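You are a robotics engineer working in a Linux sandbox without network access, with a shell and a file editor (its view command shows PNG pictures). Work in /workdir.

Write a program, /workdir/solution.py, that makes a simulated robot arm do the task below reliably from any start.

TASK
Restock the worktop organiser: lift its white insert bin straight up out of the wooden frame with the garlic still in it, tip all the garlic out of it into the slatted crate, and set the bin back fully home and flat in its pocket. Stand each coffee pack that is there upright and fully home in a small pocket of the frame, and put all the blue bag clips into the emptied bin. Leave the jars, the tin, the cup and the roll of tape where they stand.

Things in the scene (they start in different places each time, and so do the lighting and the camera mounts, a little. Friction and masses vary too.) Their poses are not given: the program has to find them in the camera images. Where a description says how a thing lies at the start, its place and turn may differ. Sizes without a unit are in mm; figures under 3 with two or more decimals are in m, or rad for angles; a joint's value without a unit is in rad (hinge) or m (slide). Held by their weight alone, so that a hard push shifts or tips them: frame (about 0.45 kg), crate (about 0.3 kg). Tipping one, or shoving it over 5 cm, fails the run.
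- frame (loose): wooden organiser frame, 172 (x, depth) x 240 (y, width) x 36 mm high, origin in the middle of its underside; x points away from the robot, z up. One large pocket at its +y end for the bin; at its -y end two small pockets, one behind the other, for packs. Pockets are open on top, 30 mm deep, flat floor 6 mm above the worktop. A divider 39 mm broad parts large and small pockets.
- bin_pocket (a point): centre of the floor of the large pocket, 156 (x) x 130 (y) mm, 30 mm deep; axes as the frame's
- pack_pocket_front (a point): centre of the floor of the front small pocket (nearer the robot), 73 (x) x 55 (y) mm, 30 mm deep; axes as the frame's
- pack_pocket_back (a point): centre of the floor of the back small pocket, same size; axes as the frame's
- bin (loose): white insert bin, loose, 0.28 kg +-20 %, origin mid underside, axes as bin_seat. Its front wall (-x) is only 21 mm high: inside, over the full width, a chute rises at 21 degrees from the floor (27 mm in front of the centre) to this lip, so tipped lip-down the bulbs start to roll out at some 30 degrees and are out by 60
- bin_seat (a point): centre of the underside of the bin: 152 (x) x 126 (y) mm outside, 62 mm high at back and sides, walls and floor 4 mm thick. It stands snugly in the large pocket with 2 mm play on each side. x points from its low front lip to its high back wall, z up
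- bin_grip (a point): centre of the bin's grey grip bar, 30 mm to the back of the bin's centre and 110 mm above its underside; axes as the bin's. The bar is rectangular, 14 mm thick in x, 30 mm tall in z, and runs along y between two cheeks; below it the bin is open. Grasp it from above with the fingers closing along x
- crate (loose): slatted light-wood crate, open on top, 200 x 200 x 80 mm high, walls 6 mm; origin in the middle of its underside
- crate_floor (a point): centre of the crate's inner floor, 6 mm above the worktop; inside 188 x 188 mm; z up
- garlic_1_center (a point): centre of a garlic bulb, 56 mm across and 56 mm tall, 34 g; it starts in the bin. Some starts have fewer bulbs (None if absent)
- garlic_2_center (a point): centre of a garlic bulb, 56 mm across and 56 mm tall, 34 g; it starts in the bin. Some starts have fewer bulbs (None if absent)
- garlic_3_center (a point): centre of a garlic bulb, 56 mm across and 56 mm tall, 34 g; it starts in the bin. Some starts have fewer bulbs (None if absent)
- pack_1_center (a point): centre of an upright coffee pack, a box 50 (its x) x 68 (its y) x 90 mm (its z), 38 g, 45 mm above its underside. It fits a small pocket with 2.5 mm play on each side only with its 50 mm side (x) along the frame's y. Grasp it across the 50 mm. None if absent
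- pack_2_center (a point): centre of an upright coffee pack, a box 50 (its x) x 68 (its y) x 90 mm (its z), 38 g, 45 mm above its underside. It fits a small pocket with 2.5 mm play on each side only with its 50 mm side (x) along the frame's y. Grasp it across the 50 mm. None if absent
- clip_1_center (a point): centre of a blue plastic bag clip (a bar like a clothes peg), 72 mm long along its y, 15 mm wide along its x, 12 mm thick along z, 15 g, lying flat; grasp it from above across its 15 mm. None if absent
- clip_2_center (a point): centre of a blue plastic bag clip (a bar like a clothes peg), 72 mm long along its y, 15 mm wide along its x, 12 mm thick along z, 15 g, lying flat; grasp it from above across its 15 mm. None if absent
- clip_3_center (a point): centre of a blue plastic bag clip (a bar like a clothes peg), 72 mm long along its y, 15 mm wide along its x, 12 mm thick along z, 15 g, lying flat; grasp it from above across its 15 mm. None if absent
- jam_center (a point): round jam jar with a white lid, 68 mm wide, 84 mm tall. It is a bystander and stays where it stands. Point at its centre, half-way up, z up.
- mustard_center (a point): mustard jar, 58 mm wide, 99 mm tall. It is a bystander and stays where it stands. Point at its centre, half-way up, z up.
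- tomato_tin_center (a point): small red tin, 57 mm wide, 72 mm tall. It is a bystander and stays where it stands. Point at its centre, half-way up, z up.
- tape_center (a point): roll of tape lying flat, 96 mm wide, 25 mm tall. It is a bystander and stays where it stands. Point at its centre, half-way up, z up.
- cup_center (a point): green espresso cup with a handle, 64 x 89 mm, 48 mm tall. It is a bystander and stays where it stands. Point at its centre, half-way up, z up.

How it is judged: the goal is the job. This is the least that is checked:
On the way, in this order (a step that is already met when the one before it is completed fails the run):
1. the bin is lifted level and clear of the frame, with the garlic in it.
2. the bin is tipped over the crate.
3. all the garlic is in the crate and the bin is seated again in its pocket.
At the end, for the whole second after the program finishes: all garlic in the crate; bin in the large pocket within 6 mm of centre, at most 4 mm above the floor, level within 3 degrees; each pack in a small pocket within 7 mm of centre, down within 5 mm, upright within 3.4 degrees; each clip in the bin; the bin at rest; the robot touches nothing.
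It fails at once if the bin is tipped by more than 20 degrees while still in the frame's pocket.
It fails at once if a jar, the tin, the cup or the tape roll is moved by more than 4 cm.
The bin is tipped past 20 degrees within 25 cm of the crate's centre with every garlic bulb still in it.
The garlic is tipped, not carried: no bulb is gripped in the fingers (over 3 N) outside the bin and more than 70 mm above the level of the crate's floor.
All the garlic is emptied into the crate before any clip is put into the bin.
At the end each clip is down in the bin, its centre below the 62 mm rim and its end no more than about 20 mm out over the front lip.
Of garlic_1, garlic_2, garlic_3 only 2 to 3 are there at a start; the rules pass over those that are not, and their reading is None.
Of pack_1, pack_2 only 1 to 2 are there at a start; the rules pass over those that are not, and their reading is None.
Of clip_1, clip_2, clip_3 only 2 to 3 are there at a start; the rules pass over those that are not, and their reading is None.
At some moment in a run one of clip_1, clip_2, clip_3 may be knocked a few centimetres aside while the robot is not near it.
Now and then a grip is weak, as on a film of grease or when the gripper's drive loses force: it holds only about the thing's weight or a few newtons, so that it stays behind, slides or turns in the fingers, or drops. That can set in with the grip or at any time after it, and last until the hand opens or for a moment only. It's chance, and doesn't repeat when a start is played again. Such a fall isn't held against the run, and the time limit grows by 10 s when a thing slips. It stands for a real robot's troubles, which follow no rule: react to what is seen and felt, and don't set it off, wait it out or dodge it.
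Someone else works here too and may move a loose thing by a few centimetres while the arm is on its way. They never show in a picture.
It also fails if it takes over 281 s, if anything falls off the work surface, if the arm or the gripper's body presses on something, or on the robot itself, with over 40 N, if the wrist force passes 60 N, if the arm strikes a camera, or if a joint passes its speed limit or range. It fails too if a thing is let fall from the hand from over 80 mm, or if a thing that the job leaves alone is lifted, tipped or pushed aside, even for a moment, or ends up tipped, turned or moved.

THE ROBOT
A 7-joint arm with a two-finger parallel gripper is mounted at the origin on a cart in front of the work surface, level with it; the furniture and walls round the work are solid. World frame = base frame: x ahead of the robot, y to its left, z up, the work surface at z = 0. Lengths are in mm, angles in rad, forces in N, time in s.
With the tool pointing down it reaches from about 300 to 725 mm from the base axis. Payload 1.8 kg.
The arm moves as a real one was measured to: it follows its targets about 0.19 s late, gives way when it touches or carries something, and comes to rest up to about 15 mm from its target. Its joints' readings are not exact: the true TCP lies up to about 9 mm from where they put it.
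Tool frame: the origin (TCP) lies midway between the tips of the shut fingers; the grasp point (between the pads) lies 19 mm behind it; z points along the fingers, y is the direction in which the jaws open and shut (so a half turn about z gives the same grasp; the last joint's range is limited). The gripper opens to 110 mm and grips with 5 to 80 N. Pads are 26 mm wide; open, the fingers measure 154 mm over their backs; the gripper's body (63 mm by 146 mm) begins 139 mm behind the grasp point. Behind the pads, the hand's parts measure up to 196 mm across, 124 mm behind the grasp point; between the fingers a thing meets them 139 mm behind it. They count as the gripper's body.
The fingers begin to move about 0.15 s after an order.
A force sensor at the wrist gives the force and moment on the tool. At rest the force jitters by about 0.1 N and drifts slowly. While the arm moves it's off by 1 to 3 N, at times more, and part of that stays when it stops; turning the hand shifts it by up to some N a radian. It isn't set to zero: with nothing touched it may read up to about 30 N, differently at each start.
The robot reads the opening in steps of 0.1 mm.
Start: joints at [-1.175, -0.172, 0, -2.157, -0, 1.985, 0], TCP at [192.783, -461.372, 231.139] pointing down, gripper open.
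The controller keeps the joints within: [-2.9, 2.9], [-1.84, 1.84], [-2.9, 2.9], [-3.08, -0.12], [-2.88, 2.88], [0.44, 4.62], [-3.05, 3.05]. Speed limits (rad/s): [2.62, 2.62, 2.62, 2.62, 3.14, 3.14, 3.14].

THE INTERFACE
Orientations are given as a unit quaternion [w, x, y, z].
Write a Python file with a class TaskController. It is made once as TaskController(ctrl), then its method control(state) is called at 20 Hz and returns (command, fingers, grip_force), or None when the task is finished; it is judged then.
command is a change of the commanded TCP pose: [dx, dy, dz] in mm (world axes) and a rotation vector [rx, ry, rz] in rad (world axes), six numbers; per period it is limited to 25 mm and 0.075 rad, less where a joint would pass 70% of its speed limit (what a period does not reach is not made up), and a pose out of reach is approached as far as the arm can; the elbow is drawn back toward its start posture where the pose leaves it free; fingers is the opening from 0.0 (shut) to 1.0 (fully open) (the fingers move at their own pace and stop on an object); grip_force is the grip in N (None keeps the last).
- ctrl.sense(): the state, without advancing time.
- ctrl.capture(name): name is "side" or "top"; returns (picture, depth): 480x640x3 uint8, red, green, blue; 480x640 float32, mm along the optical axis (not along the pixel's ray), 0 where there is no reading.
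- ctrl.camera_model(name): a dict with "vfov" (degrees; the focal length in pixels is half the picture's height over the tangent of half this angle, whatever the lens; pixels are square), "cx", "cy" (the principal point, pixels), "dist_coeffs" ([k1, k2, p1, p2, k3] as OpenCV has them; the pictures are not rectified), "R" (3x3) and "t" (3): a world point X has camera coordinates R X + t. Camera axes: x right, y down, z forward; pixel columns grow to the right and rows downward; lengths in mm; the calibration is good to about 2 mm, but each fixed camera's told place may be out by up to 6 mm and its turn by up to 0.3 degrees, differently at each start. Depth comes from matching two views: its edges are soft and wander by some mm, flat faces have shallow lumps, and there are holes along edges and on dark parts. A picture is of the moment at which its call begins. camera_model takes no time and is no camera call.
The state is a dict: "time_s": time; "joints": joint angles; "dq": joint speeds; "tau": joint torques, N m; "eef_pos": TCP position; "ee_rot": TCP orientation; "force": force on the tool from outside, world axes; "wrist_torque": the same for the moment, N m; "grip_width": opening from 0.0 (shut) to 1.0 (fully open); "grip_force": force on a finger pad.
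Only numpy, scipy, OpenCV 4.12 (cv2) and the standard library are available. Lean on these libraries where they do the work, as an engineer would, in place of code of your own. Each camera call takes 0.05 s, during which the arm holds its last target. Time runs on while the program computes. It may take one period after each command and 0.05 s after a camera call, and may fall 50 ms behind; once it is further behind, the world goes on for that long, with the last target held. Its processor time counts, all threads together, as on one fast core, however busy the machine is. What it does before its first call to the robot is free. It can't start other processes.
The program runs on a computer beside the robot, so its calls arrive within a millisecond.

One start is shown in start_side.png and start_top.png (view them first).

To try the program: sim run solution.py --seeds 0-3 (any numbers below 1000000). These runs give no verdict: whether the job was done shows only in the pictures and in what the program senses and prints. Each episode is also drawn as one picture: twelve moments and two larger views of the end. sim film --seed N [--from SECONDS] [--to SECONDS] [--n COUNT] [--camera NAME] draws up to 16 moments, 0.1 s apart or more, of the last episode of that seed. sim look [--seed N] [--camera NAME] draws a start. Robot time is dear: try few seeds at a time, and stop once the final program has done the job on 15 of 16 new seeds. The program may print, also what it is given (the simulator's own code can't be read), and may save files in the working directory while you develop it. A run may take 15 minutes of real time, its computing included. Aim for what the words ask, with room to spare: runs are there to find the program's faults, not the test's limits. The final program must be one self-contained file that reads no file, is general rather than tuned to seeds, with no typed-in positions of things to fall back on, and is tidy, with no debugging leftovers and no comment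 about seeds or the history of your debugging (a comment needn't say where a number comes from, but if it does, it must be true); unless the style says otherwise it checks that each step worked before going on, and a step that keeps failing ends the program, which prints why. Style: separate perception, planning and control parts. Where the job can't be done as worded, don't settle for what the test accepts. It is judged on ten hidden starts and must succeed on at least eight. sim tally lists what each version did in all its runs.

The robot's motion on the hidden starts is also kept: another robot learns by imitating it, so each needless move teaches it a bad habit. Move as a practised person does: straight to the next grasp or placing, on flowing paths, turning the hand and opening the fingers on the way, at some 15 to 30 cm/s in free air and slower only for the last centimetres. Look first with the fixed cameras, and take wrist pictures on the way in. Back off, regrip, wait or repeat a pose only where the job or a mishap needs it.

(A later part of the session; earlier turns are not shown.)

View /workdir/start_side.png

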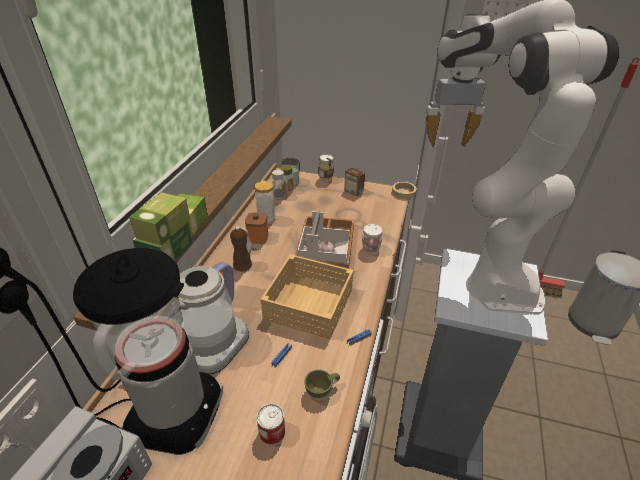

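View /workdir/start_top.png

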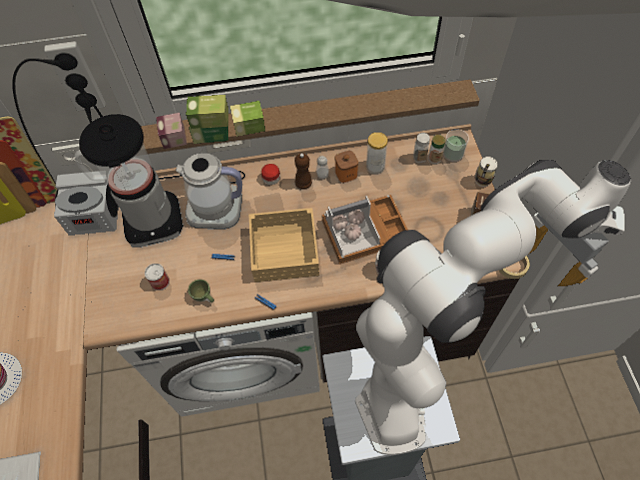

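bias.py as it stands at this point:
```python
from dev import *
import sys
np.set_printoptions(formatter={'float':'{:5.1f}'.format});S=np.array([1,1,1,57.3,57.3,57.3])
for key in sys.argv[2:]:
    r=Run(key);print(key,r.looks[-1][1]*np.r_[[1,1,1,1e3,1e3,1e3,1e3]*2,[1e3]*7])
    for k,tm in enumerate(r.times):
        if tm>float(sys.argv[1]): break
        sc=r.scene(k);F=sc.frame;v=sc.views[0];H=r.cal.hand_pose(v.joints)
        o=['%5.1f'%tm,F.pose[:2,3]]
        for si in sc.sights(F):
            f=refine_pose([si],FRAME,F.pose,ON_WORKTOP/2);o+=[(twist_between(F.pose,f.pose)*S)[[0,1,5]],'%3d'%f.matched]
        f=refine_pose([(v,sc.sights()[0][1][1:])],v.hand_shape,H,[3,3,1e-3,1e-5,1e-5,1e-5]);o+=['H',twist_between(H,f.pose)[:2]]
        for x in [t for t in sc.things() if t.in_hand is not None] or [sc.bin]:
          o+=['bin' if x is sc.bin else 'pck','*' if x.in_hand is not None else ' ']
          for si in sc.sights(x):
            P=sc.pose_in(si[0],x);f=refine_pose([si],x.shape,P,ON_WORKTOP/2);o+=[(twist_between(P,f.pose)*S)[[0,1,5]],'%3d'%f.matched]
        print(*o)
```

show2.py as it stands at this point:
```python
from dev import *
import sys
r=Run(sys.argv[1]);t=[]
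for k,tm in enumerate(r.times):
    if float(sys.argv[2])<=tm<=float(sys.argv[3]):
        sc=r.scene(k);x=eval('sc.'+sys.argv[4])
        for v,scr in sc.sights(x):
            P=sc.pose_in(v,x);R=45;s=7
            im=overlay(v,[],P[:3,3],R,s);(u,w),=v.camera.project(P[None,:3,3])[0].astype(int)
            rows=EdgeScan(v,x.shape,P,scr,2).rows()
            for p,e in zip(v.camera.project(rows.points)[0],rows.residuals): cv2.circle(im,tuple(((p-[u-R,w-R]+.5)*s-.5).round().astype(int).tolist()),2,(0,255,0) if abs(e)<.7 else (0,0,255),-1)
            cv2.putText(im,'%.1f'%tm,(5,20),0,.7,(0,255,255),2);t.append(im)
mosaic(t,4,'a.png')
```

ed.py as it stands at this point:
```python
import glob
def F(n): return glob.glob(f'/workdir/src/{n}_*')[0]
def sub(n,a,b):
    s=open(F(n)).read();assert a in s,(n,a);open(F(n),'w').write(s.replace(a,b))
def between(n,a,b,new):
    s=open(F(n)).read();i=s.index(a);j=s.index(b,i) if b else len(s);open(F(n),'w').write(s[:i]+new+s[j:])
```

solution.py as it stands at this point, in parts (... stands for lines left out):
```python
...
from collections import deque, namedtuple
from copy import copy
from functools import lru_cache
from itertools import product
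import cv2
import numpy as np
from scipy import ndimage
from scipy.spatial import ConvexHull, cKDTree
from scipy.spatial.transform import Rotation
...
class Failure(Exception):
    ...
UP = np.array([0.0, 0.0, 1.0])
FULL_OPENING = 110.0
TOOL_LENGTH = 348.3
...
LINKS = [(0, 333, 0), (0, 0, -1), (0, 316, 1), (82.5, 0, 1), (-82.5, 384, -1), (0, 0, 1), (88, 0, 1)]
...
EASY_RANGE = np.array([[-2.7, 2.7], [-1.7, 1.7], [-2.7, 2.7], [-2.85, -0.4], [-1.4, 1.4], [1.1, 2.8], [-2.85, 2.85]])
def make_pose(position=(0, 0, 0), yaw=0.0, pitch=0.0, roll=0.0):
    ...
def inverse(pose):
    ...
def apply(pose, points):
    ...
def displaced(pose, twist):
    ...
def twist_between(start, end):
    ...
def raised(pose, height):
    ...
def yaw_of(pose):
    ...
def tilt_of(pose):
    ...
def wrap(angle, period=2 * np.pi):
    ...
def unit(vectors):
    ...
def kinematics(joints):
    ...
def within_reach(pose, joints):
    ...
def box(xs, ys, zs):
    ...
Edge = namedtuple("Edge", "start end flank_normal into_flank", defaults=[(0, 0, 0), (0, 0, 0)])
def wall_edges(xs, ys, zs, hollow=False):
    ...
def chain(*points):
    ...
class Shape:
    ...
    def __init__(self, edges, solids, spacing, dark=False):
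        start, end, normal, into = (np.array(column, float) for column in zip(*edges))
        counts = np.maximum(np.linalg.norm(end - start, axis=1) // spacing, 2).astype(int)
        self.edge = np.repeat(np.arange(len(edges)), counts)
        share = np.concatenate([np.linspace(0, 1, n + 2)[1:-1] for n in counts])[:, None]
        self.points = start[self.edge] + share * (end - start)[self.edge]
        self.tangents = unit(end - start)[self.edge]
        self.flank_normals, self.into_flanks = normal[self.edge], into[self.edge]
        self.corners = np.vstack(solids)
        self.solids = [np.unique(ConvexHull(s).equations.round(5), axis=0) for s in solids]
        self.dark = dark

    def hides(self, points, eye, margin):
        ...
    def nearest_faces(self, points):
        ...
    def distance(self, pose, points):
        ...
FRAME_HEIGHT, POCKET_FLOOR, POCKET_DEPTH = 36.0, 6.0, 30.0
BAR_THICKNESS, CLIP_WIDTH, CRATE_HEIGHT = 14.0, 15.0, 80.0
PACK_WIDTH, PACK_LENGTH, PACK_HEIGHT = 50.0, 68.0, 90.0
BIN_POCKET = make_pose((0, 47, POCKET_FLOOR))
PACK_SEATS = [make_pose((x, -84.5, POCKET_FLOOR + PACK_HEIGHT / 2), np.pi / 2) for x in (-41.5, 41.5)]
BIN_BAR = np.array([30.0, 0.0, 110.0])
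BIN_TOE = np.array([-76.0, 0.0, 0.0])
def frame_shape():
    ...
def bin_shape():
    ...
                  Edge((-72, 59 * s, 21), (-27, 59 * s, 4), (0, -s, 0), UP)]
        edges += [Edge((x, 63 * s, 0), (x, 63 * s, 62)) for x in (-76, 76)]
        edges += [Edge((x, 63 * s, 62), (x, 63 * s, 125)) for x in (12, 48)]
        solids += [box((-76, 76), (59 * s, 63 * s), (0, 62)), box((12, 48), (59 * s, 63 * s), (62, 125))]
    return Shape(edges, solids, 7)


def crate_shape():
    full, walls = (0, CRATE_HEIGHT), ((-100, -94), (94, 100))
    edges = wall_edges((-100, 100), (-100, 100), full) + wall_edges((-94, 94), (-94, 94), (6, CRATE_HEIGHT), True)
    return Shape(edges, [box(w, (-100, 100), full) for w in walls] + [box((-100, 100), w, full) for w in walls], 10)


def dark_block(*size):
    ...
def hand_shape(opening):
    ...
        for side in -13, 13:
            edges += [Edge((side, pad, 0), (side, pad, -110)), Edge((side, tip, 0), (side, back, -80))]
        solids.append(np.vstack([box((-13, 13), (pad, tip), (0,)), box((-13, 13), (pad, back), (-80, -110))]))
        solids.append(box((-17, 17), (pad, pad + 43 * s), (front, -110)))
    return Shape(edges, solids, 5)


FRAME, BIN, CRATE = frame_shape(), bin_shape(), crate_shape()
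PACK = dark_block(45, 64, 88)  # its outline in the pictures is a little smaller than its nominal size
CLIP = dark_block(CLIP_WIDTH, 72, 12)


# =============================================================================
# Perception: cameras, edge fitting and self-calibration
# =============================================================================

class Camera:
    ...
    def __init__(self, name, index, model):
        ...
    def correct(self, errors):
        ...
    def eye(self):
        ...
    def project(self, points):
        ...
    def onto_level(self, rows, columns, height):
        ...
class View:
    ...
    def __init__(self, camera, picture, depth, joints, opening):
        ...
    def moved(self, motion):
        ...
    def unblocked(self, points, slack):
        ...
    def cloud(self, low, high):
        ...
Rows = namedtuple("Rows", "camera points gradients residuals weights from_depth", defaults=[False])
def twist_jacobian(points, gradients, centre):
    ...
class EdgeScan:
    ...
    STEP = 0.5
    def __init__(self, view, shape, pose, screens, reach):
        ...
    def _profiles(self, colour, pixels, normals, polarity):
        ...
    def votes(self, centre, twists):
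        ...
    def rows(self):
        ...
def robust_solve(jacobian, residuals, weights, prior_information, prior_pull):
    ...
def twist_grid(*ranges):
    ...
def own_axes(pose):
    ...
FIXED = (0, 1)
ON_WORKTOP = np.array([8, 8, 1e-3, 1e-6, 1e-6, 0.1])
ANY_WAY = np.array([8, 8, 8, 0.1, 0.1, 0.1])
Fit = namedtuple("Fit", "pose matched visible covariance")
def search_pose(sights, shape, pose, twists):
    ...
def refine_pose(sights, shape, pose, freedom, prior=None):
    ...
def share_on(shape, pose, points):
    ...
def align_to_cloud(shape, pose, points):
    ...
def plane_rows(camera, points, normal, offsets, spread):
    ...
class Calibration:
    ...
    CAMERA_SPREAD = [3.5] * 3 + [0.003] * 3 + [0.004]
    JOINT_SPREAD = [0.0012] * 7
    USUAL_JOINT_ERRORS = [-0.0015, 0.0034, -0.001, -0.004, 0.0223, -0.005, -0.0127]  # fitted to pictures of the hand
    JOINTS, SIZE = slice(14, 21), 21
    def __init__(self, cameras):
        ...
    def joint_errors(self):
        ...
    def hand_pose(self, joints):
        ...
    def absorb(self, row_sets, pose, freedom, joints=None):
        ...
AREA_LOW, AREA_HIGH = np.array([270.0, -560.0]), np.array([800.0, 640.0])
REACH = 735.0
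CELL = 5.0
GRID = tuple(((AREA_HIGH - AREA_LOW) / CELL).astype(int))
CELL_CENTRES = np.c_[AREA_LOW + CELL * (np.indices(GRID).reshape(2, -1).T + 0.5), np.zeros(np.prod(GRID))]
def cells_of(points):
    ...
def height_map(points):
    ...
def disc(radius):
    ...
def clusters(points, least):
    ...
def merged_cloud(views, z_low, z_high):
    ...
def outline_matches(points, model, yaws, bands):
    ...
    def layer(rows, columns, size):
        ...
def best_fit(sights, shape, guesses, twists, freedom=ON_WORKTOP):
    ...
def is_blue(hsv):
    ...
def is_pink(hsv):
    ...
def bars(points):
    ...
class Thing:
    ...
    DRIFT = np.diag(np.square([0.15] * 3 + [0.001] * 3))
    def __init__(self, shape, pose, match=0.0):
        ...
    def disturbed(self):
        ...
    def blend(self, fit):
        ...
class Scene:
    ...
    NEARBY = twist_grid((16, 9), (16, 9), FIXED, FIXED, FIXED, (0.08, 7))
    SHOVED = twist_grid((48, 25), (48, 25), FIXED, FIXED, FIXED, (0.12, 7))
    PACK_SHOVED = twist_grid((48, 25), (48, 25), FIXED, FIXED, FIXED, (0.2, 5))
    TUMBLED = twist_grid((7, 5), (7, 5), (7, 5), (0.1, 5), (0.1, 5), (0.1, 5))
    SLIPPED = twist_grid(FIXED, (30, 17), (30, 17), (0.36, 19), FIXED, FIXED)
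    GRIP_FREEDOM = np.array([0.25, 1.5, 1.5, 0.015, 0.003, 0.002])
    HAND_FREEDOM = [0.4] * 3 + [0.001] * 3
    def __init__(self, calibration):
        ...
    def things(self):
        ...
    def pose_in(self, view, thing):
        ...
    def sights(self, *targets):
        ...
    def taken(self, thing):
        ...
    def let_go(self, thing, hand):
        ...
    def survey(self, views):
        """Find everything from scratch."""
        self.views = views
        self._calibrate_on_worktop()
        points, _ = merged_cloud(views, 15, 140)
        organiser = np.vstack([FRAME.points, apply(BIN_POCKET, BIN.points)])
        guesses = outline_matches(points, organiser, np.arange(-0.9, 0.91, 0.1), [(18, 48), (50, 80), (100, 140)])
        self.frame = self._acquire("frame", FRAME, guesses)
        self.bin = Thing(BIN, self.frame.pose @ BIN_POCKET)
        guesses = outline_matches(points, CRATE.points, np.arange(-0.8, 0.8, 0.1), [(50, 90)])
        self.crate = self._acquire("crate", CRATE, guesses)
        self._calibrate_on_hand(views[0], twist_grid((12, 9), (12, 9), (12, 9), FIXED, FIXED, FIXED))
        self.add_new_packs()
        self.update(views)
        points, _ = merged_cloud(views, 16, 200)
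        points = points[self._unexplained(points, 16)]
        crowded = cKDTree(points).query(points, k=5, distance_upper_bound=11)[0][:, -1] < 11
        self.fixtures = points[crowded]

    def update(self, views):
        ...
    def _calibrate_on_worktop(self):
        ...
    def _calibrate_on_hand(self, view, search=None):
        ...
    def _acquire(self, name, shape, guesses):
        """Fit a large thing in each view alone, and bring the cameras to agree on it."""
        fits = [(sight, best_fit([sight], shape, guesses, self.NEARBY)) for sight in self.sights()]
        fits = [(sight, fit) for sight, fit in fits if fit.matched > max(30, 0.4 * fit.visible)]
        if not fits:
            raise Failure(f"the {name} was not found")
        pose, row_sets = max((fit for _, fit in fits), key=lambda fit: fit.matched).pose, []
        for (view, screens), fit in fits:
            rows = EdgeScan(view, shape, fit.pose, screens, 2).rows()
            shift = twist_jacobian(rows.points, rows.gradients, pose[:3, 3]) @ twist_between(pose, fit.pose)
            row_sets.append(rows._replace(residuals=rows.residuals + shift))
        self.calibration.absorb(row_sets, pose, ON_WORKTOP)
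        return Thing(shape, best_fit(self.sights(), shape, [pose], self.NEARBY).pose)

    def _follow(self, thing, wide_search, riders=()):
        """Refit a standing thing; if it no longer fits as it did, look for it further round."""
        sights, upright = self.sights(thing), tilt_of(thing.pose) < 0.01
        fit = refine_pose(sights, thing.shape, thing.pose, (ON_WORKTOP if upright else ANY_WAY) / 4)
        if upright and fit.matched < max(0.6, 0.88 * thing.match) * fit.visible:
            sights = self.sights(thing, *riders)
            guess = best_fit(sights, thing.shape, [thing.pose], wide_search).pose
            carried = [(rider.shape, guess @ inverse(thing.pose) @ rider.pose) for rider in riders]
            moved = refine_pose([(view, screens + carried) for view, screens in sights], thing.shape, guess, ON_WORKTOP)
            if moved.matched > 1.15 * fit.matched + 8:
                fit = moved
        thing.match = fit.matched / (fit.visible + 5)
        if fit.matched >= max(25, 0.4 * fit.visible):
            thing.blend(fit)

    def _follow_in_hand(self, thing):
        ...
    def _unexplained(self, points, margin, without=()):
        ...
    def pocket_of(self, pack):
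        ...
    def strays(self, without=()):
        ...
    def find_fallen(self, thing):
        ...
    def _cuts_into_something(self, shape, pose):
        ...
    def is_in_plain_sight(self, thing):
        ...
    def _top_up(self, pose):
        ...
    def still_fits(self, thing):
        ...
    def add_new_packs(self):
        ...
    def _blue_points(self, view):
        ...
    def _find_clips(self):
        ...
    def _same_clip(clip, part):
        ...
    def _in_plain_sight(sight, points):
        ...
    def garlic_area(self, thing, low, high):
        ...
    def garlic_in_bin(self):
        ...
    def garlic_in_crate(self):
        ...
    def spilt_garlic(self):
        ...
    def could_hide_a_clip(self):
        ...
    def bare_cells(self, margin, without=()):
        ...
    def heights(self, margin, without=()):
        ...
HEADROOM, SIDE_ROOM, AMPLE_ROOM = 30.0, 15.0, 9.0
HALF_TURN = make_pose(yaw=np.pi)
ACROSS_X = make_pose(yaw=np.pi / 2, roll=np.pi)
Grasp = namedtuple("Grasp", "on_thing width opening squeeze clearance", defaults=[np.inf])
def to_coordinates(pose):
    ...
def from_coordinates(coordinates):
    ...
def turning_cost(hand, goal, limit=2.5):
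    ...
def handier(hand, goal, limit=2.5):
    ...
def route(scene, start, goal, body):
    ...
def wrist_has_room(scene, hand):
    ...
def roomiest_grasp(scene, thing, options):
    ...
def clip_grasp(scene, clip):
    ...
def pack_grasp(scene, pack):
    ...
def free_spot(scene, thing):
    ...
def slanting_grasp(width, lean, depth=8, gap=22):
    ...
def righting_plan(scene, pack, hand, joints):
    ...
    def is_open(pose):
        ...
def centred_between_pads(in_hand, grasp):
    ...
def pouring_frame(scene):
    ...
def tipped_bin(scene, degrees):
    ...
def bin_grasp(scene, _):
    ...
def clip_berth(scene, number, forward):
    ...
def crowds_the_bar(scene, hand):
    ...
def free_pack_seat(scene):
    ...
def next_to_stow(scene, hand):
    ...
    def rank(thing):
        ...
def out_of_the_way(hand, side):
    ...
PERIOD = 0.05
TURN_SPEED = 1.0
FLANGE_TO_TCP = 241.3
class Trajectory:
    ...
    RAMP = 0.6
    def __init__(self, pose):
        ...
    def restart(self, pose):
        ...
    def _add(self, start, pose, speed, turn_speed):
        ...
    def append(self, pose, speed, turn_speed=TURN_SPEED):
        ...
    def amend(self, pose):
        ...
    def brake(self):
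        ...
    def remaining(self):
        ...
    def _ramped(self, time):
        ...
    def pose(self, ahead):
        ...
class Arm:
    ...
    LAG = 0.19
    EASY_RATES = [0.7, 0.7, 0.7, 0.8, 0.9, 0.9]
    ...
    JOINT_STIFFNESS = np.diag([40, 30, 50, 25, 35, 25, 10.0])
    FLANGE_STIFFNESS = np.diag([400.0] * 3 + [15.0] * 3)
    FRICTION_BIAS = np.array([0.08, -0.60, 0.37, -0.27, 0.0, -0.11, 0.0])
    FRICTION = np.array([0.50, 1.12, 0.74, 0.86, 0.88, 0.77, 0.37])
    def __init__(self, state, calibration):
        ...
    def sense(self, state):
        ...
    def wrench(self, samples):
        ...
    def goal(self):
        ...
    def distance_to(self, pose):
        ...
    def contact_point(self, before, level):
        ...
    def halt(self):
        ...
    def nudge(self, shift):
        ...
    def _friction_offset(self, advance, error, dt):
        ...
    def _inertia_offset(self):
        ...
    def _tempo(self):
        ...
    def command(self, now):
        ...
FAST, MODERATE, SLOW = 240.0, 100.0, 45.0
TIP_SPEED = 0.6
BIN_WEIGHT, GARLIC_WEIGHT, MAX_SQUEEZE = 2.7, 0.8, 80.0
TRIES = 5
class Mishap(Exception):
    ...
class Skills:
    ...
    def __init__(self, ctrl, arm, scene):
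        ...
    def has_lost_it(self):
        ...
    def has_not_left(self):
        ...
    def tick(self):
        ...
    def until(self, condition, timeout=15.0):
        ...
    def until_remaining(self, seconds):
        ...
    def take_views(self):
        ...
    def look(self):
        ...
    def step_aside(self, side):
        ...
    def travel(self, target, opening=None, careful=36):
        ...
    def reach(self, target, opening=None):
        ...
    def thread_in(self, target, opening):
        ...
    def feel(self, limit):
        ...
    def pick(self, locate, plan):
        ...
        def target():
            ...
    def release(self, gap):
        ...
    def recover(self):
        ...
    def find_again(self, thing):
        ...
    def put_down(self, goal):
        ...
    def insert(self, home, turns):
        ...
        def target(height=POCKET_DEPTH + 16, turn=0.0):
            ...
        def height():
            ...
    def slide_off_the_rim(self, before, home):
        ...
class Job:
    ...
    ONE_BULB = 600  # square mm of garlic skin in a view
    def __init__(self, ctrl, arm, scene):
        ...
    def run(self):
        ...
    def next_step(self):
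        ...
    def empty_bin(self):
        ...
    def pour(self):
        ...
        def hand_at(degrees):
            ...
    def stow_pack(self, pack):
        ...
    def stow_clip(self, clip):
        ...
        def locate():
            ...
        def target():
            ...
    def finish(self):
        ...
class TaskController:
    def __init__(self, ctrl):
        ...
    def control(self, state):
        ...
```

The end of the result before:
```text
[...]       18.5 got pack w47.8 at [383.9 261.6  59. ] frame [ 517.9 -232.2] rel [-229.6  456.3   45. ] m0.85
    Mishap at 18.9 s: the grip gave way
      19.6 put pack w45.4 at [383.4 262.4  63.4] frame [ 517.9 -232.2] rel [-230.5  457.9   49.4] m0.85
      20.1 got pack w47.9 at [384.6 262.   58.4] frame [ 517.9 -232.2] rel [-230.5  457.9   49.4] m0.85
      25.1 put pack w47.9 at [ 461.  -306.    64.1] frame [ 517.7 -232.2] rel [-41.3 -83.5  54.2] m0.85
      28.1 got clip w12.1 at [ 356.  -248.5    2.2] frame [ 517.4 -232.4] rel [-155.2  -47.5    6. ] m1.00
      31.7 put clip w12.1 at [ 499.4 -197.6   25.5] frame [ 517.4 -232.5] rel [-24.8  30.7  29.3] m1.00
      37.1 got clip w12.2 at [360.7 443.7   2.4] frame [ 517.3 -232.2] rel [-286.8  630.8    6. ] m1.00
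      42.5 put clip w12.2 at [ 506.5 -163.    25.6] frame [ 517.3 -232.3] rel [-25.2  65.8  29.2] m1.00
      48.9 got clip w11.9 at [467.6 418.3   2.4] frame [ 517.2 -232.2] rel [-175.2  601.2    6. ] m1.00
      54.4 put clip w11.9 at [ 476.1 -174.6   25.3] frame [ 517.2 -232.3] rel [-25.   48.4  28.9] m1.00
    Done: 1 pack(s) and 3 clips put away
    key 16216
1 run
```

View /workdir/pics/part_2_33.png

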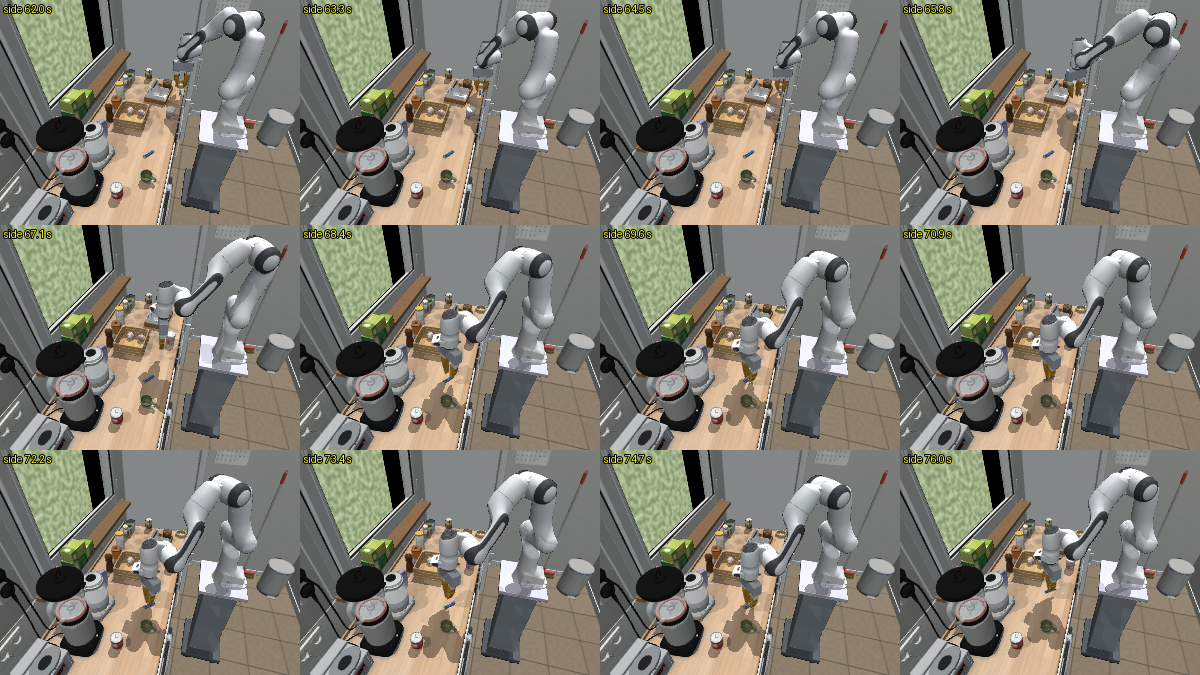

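```bash
cd /workdir && python bias.py 9 16216; python show2.py 16216 0 4 frame; grep 'seed 33 drawn' all.txt | tail -1; grep -A32 'seed 33: ran (93' all.txt | tail -16
```

View /workdir/a.png

```text
16216 [ -0.6  -1.0  -0.6   0.5   2.1   1.6   2.0  -2.8   0.3   2.6   3.0  -1.4   0.7  -0.1  -2.0   3.0  -1.5  -3.2  21.7  -4.9 -13.2]
  0.1 [516.7 -242.1] [  0.7   4.4   0.4]  98 [  0.5  -0.4  -0.4]  84 H [ -0.2  -1.0] bin   [  1.4   6.3   0.8] 117 [ -0.9   1.1   1.7]  73
  2.0 [516.6 -242.2] [  0.6   3.7   0.3]  99 [  1.5  -1.2   0.5]  18 H [  0.3  -2.0] bin   [  1.1   6.0   0.8] 120 [ -1.4  -0.2   1.0]  47
  2.8 [516.6 -242.2] [  0.6   3.7   0.3] 100 [ -0.9   1.2  -1.2]  13 H [ -0.1  -0.9] bin   [  1.1   6.3   0.7] 120 [ -1.6   0.5   0.5]  31
  6.1 [516.6 -240.5] [  0.9   3.8   0.2]  90 [ -1.0   1.7   0.5]  23 H [  0.7  -1.8] bin * [  0.6  -1.2  -0.2] 124 [ -2.1  -0.2   0.4]  83
  7.0 [517.9 -232.1] [ -0.3  -2.0   0.1] 181 [ -0.4   0.5   0.0]  87 H [ -0.0   1.5] bin * [ -0.2  -0.6   0.6] 156 [ -1.2   0.1   0.0] 144
seed 33 drawn, picture: /workdir/pics/film_84_33.png
    Mishap at 48.0 s: it does not go into its pocket
      51.6 put pack w46.0 at [452.6 -55.4  56.6] frame [ 495.3 -260.3] rel [-63.3 199.8  44.8] m0.92
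      55.0 got pack w47.8 at [452.  -55.2  59.1] frame [ 495.3 -260.3] rel [-62.4 199.1  45.2] m0.86
      59.5 put pack w47.8 at [ 444.6 -337.9   64.9] frame [ 495.3 -260.3] rel [-42.  -82.1  50.4] m0.86
      63.5 got clip w11.9 at [ 331.5 -334.7    2.5] frame [ 495.2 -260.1] rel [-155.6  -92.2    6. ] m1.00
    Mishap at 63.5 s: the grip gave way
      64.1 put clip w14.7 at [ 332.7 -333.6    2.5] frame [ 495.2 -260.1] rel [-154.   -90.9    6. ] m1.00
      70.4 got clip w12.0 at [427.3 344.5   2.1] frame [ 495.2 -260.2] rel [-127.2  592.4    6. ] m0.85
    Mishap at 70.8 s: the grip gave way
    Mishap at 71.0 s: it slipped out of the fingers
      71.1 put clip w2.6 at [427.6 342.5  15.2] frame [ 495.2 -260.2] rel [-127.5  591.    19.1] m0.85
      75.0 got clip w12.0 at [421.9 349.4   2.4] frame [ 495.2 -260.2] rel [-132.7  598.8    6. ] m1.00
      80.3 put clip w12.0 at [ 473.4 -224.    24.9] frame [ 495.2 -260.2] rel [-26.2  33.8  28.5] m1.00
    DBG look around True False
    DBG look around True False
    Stopped: a clip or a pack that should be there cannot be found
```

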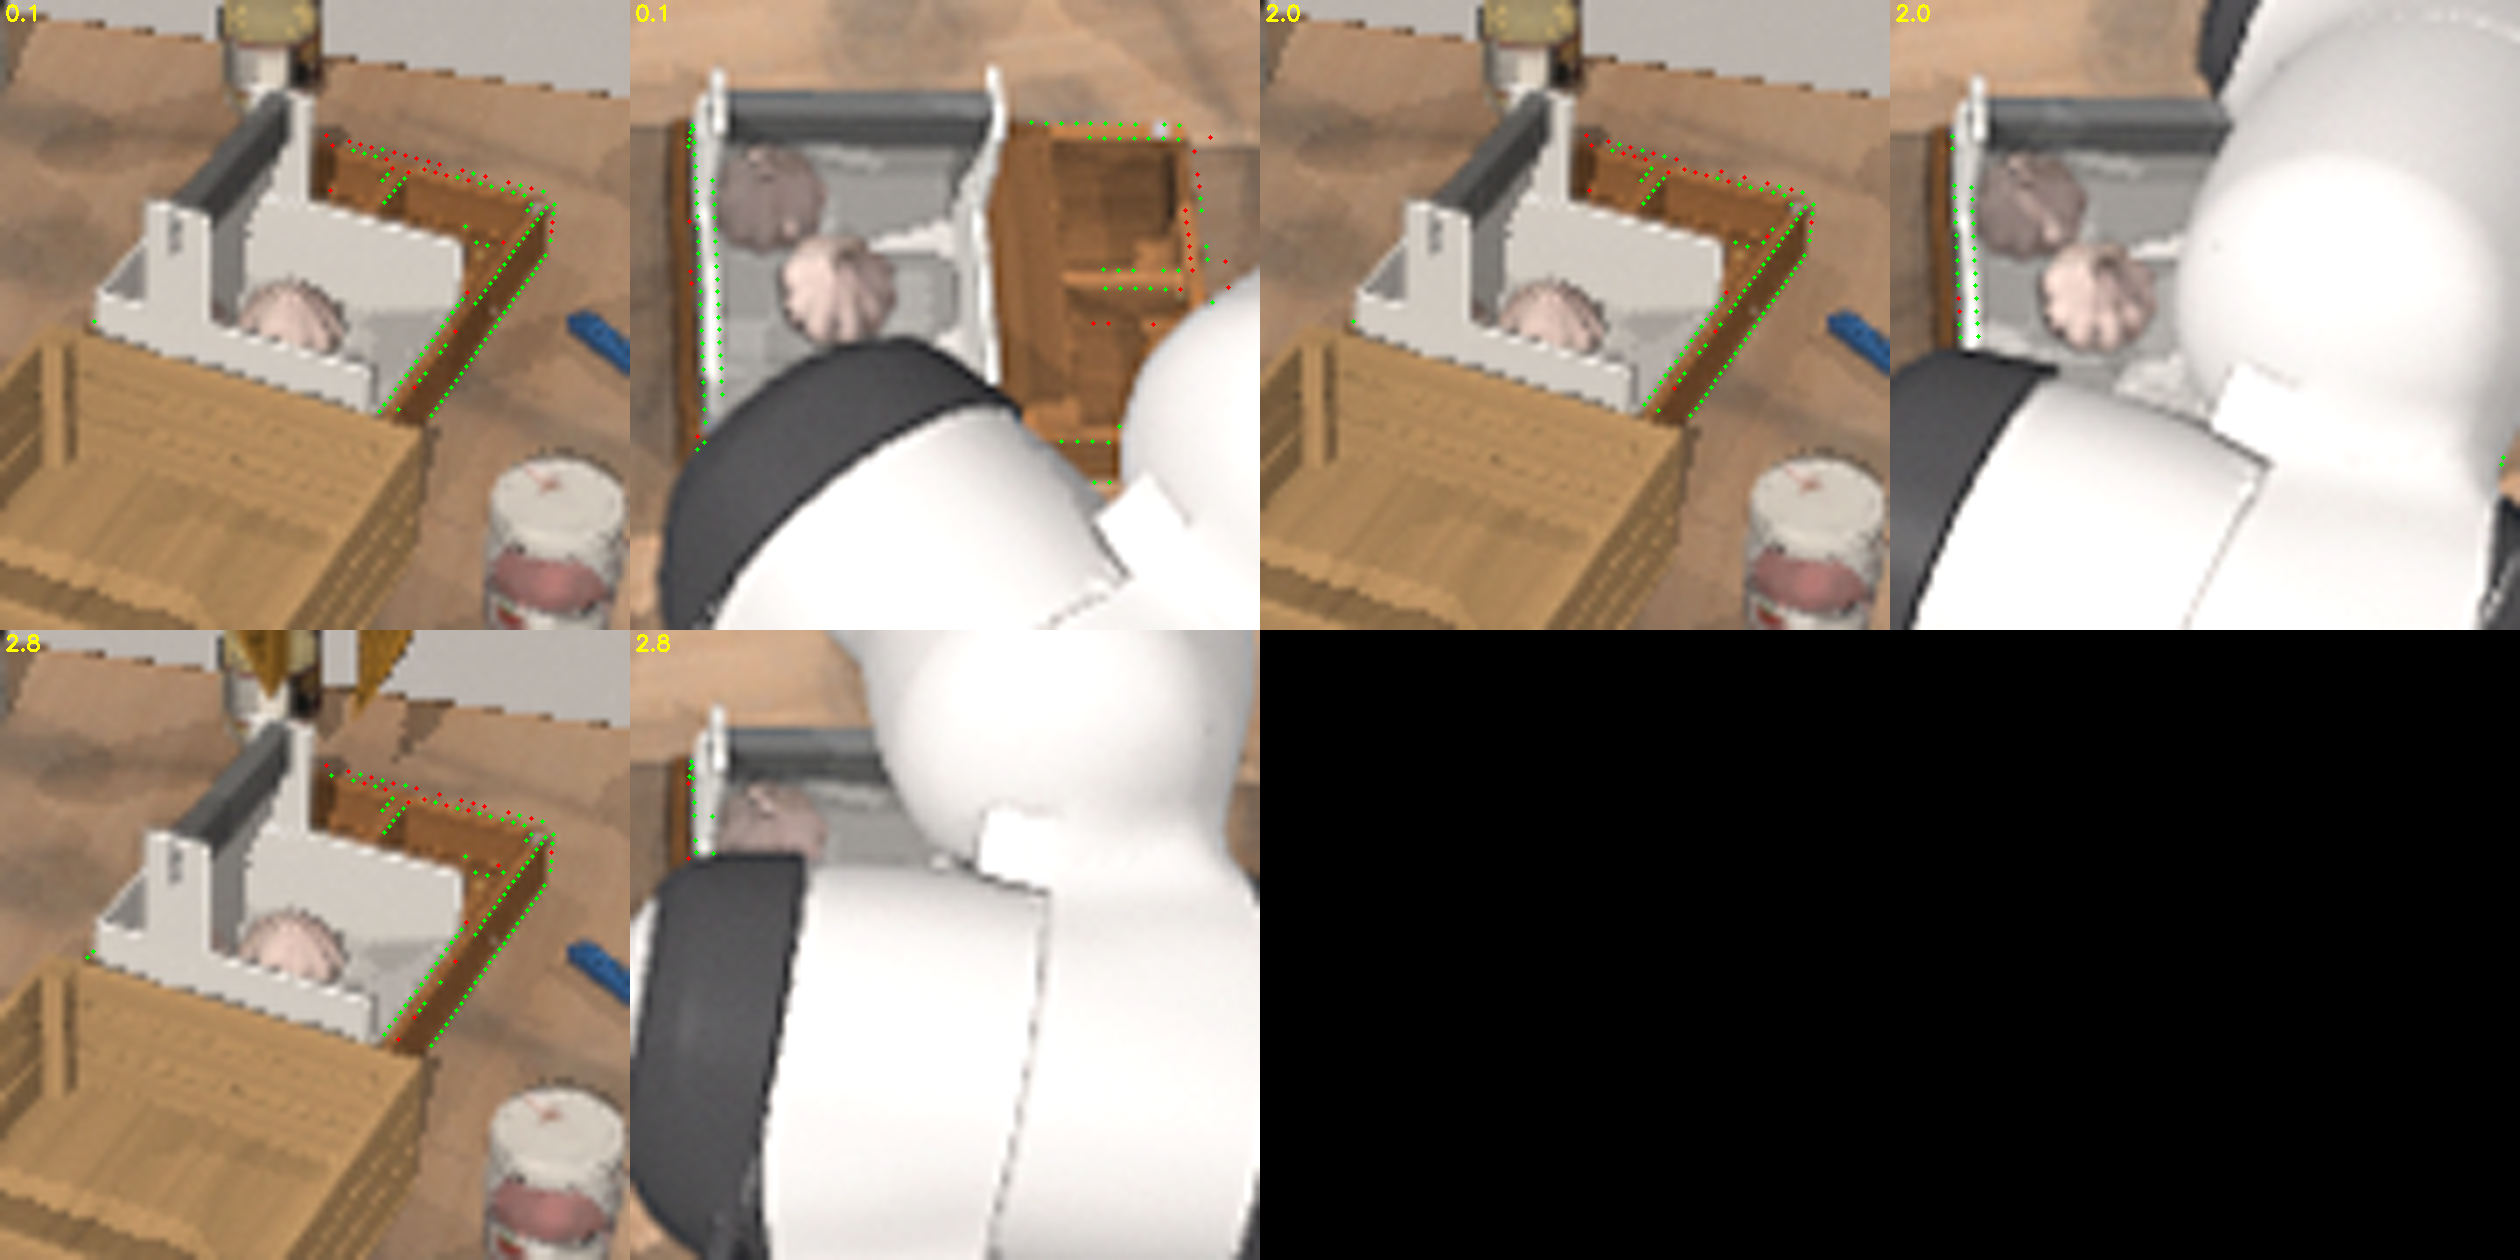

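```bash
cd /workdir && python - <<'E'
from ed import *
sub(1,"""        self.corners = np.vstack(solids)
""","""        self.edges, self.hulls, self.corners = edges, solids, np.vstack(solids)
""")
sub(1,"def crate_shape():",'''def organiser_shape(frame, insert):
    """The frame with the bin in its pocket."""
    shift = BIN_POCKET[:3, 3]
    edges = [edge._replace(start=edge.start + shift, end=edge.end + shift) for edge in insert.edges]
    return Shape(frame.edges + edges, frame.hulls + [hull + shift for hull in insert.hulls], 7)


def crate_shape():''')
sub(1,"bin_shape(), crate_shape()\n","bin_shape(), crate_shape()\nORGANISER = organiser_shape(FRAME, BIN)\n")
sub(3,"""        organiser = np.vstack([FRAME.points, apply(BIN_POCKET, BIN.points)])
        guesses = outline_matches(points, organiser, np.arange(-0.9, 0.91, 0.1), [(18, 48), (50, 80), (100, 140)])
        self.frame = self._acquire("frame", FRAME, guesses)
""","""        bands = [(18, 48), (50, 80), (100, 140)]
        guesses = outline_matches(points, ORGANISER.points, np.arange(-0.9, 0.91, 0.1), bands)
        self.frame = Thing(FRAME, self._acquire("organiser", ORGANISER, guesses))
""")
sub(3,'self.crate = self._acquire("crate", CRATE, guesses)','self.crate = Thing(CRATE, self._acquire("crate", CRATE, guesses))')
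sub(3,"return Thing(shape, best_fit(self.sights(), shape, [pose], self.NEARBY).pose)","return best_fit(self.sights(), shape, [pose], self.NEARBY).pose")
sub(3,"Fit a large thing in each view alone, and bring the cameras to agree on it.","The pose of a large thing, after fitting it in each view alone to bring the cameras to agree.")
sub(3,"guess = best_fit(sights, thing.shape, [thing.pose], wide_search).pose","guess = best_fit(sights, ORGANISER if self.bin in riders else thing.shape, [thing.pose], wide_search).pose")
E
python -c "
import cv2;im=cv2.imread('pics/film_84_33.png');cv2.imwrite('a.png',cv2.resize(im[-450:],None,fx=1.6,fy=1.6))"
```

View /workdir/a.png

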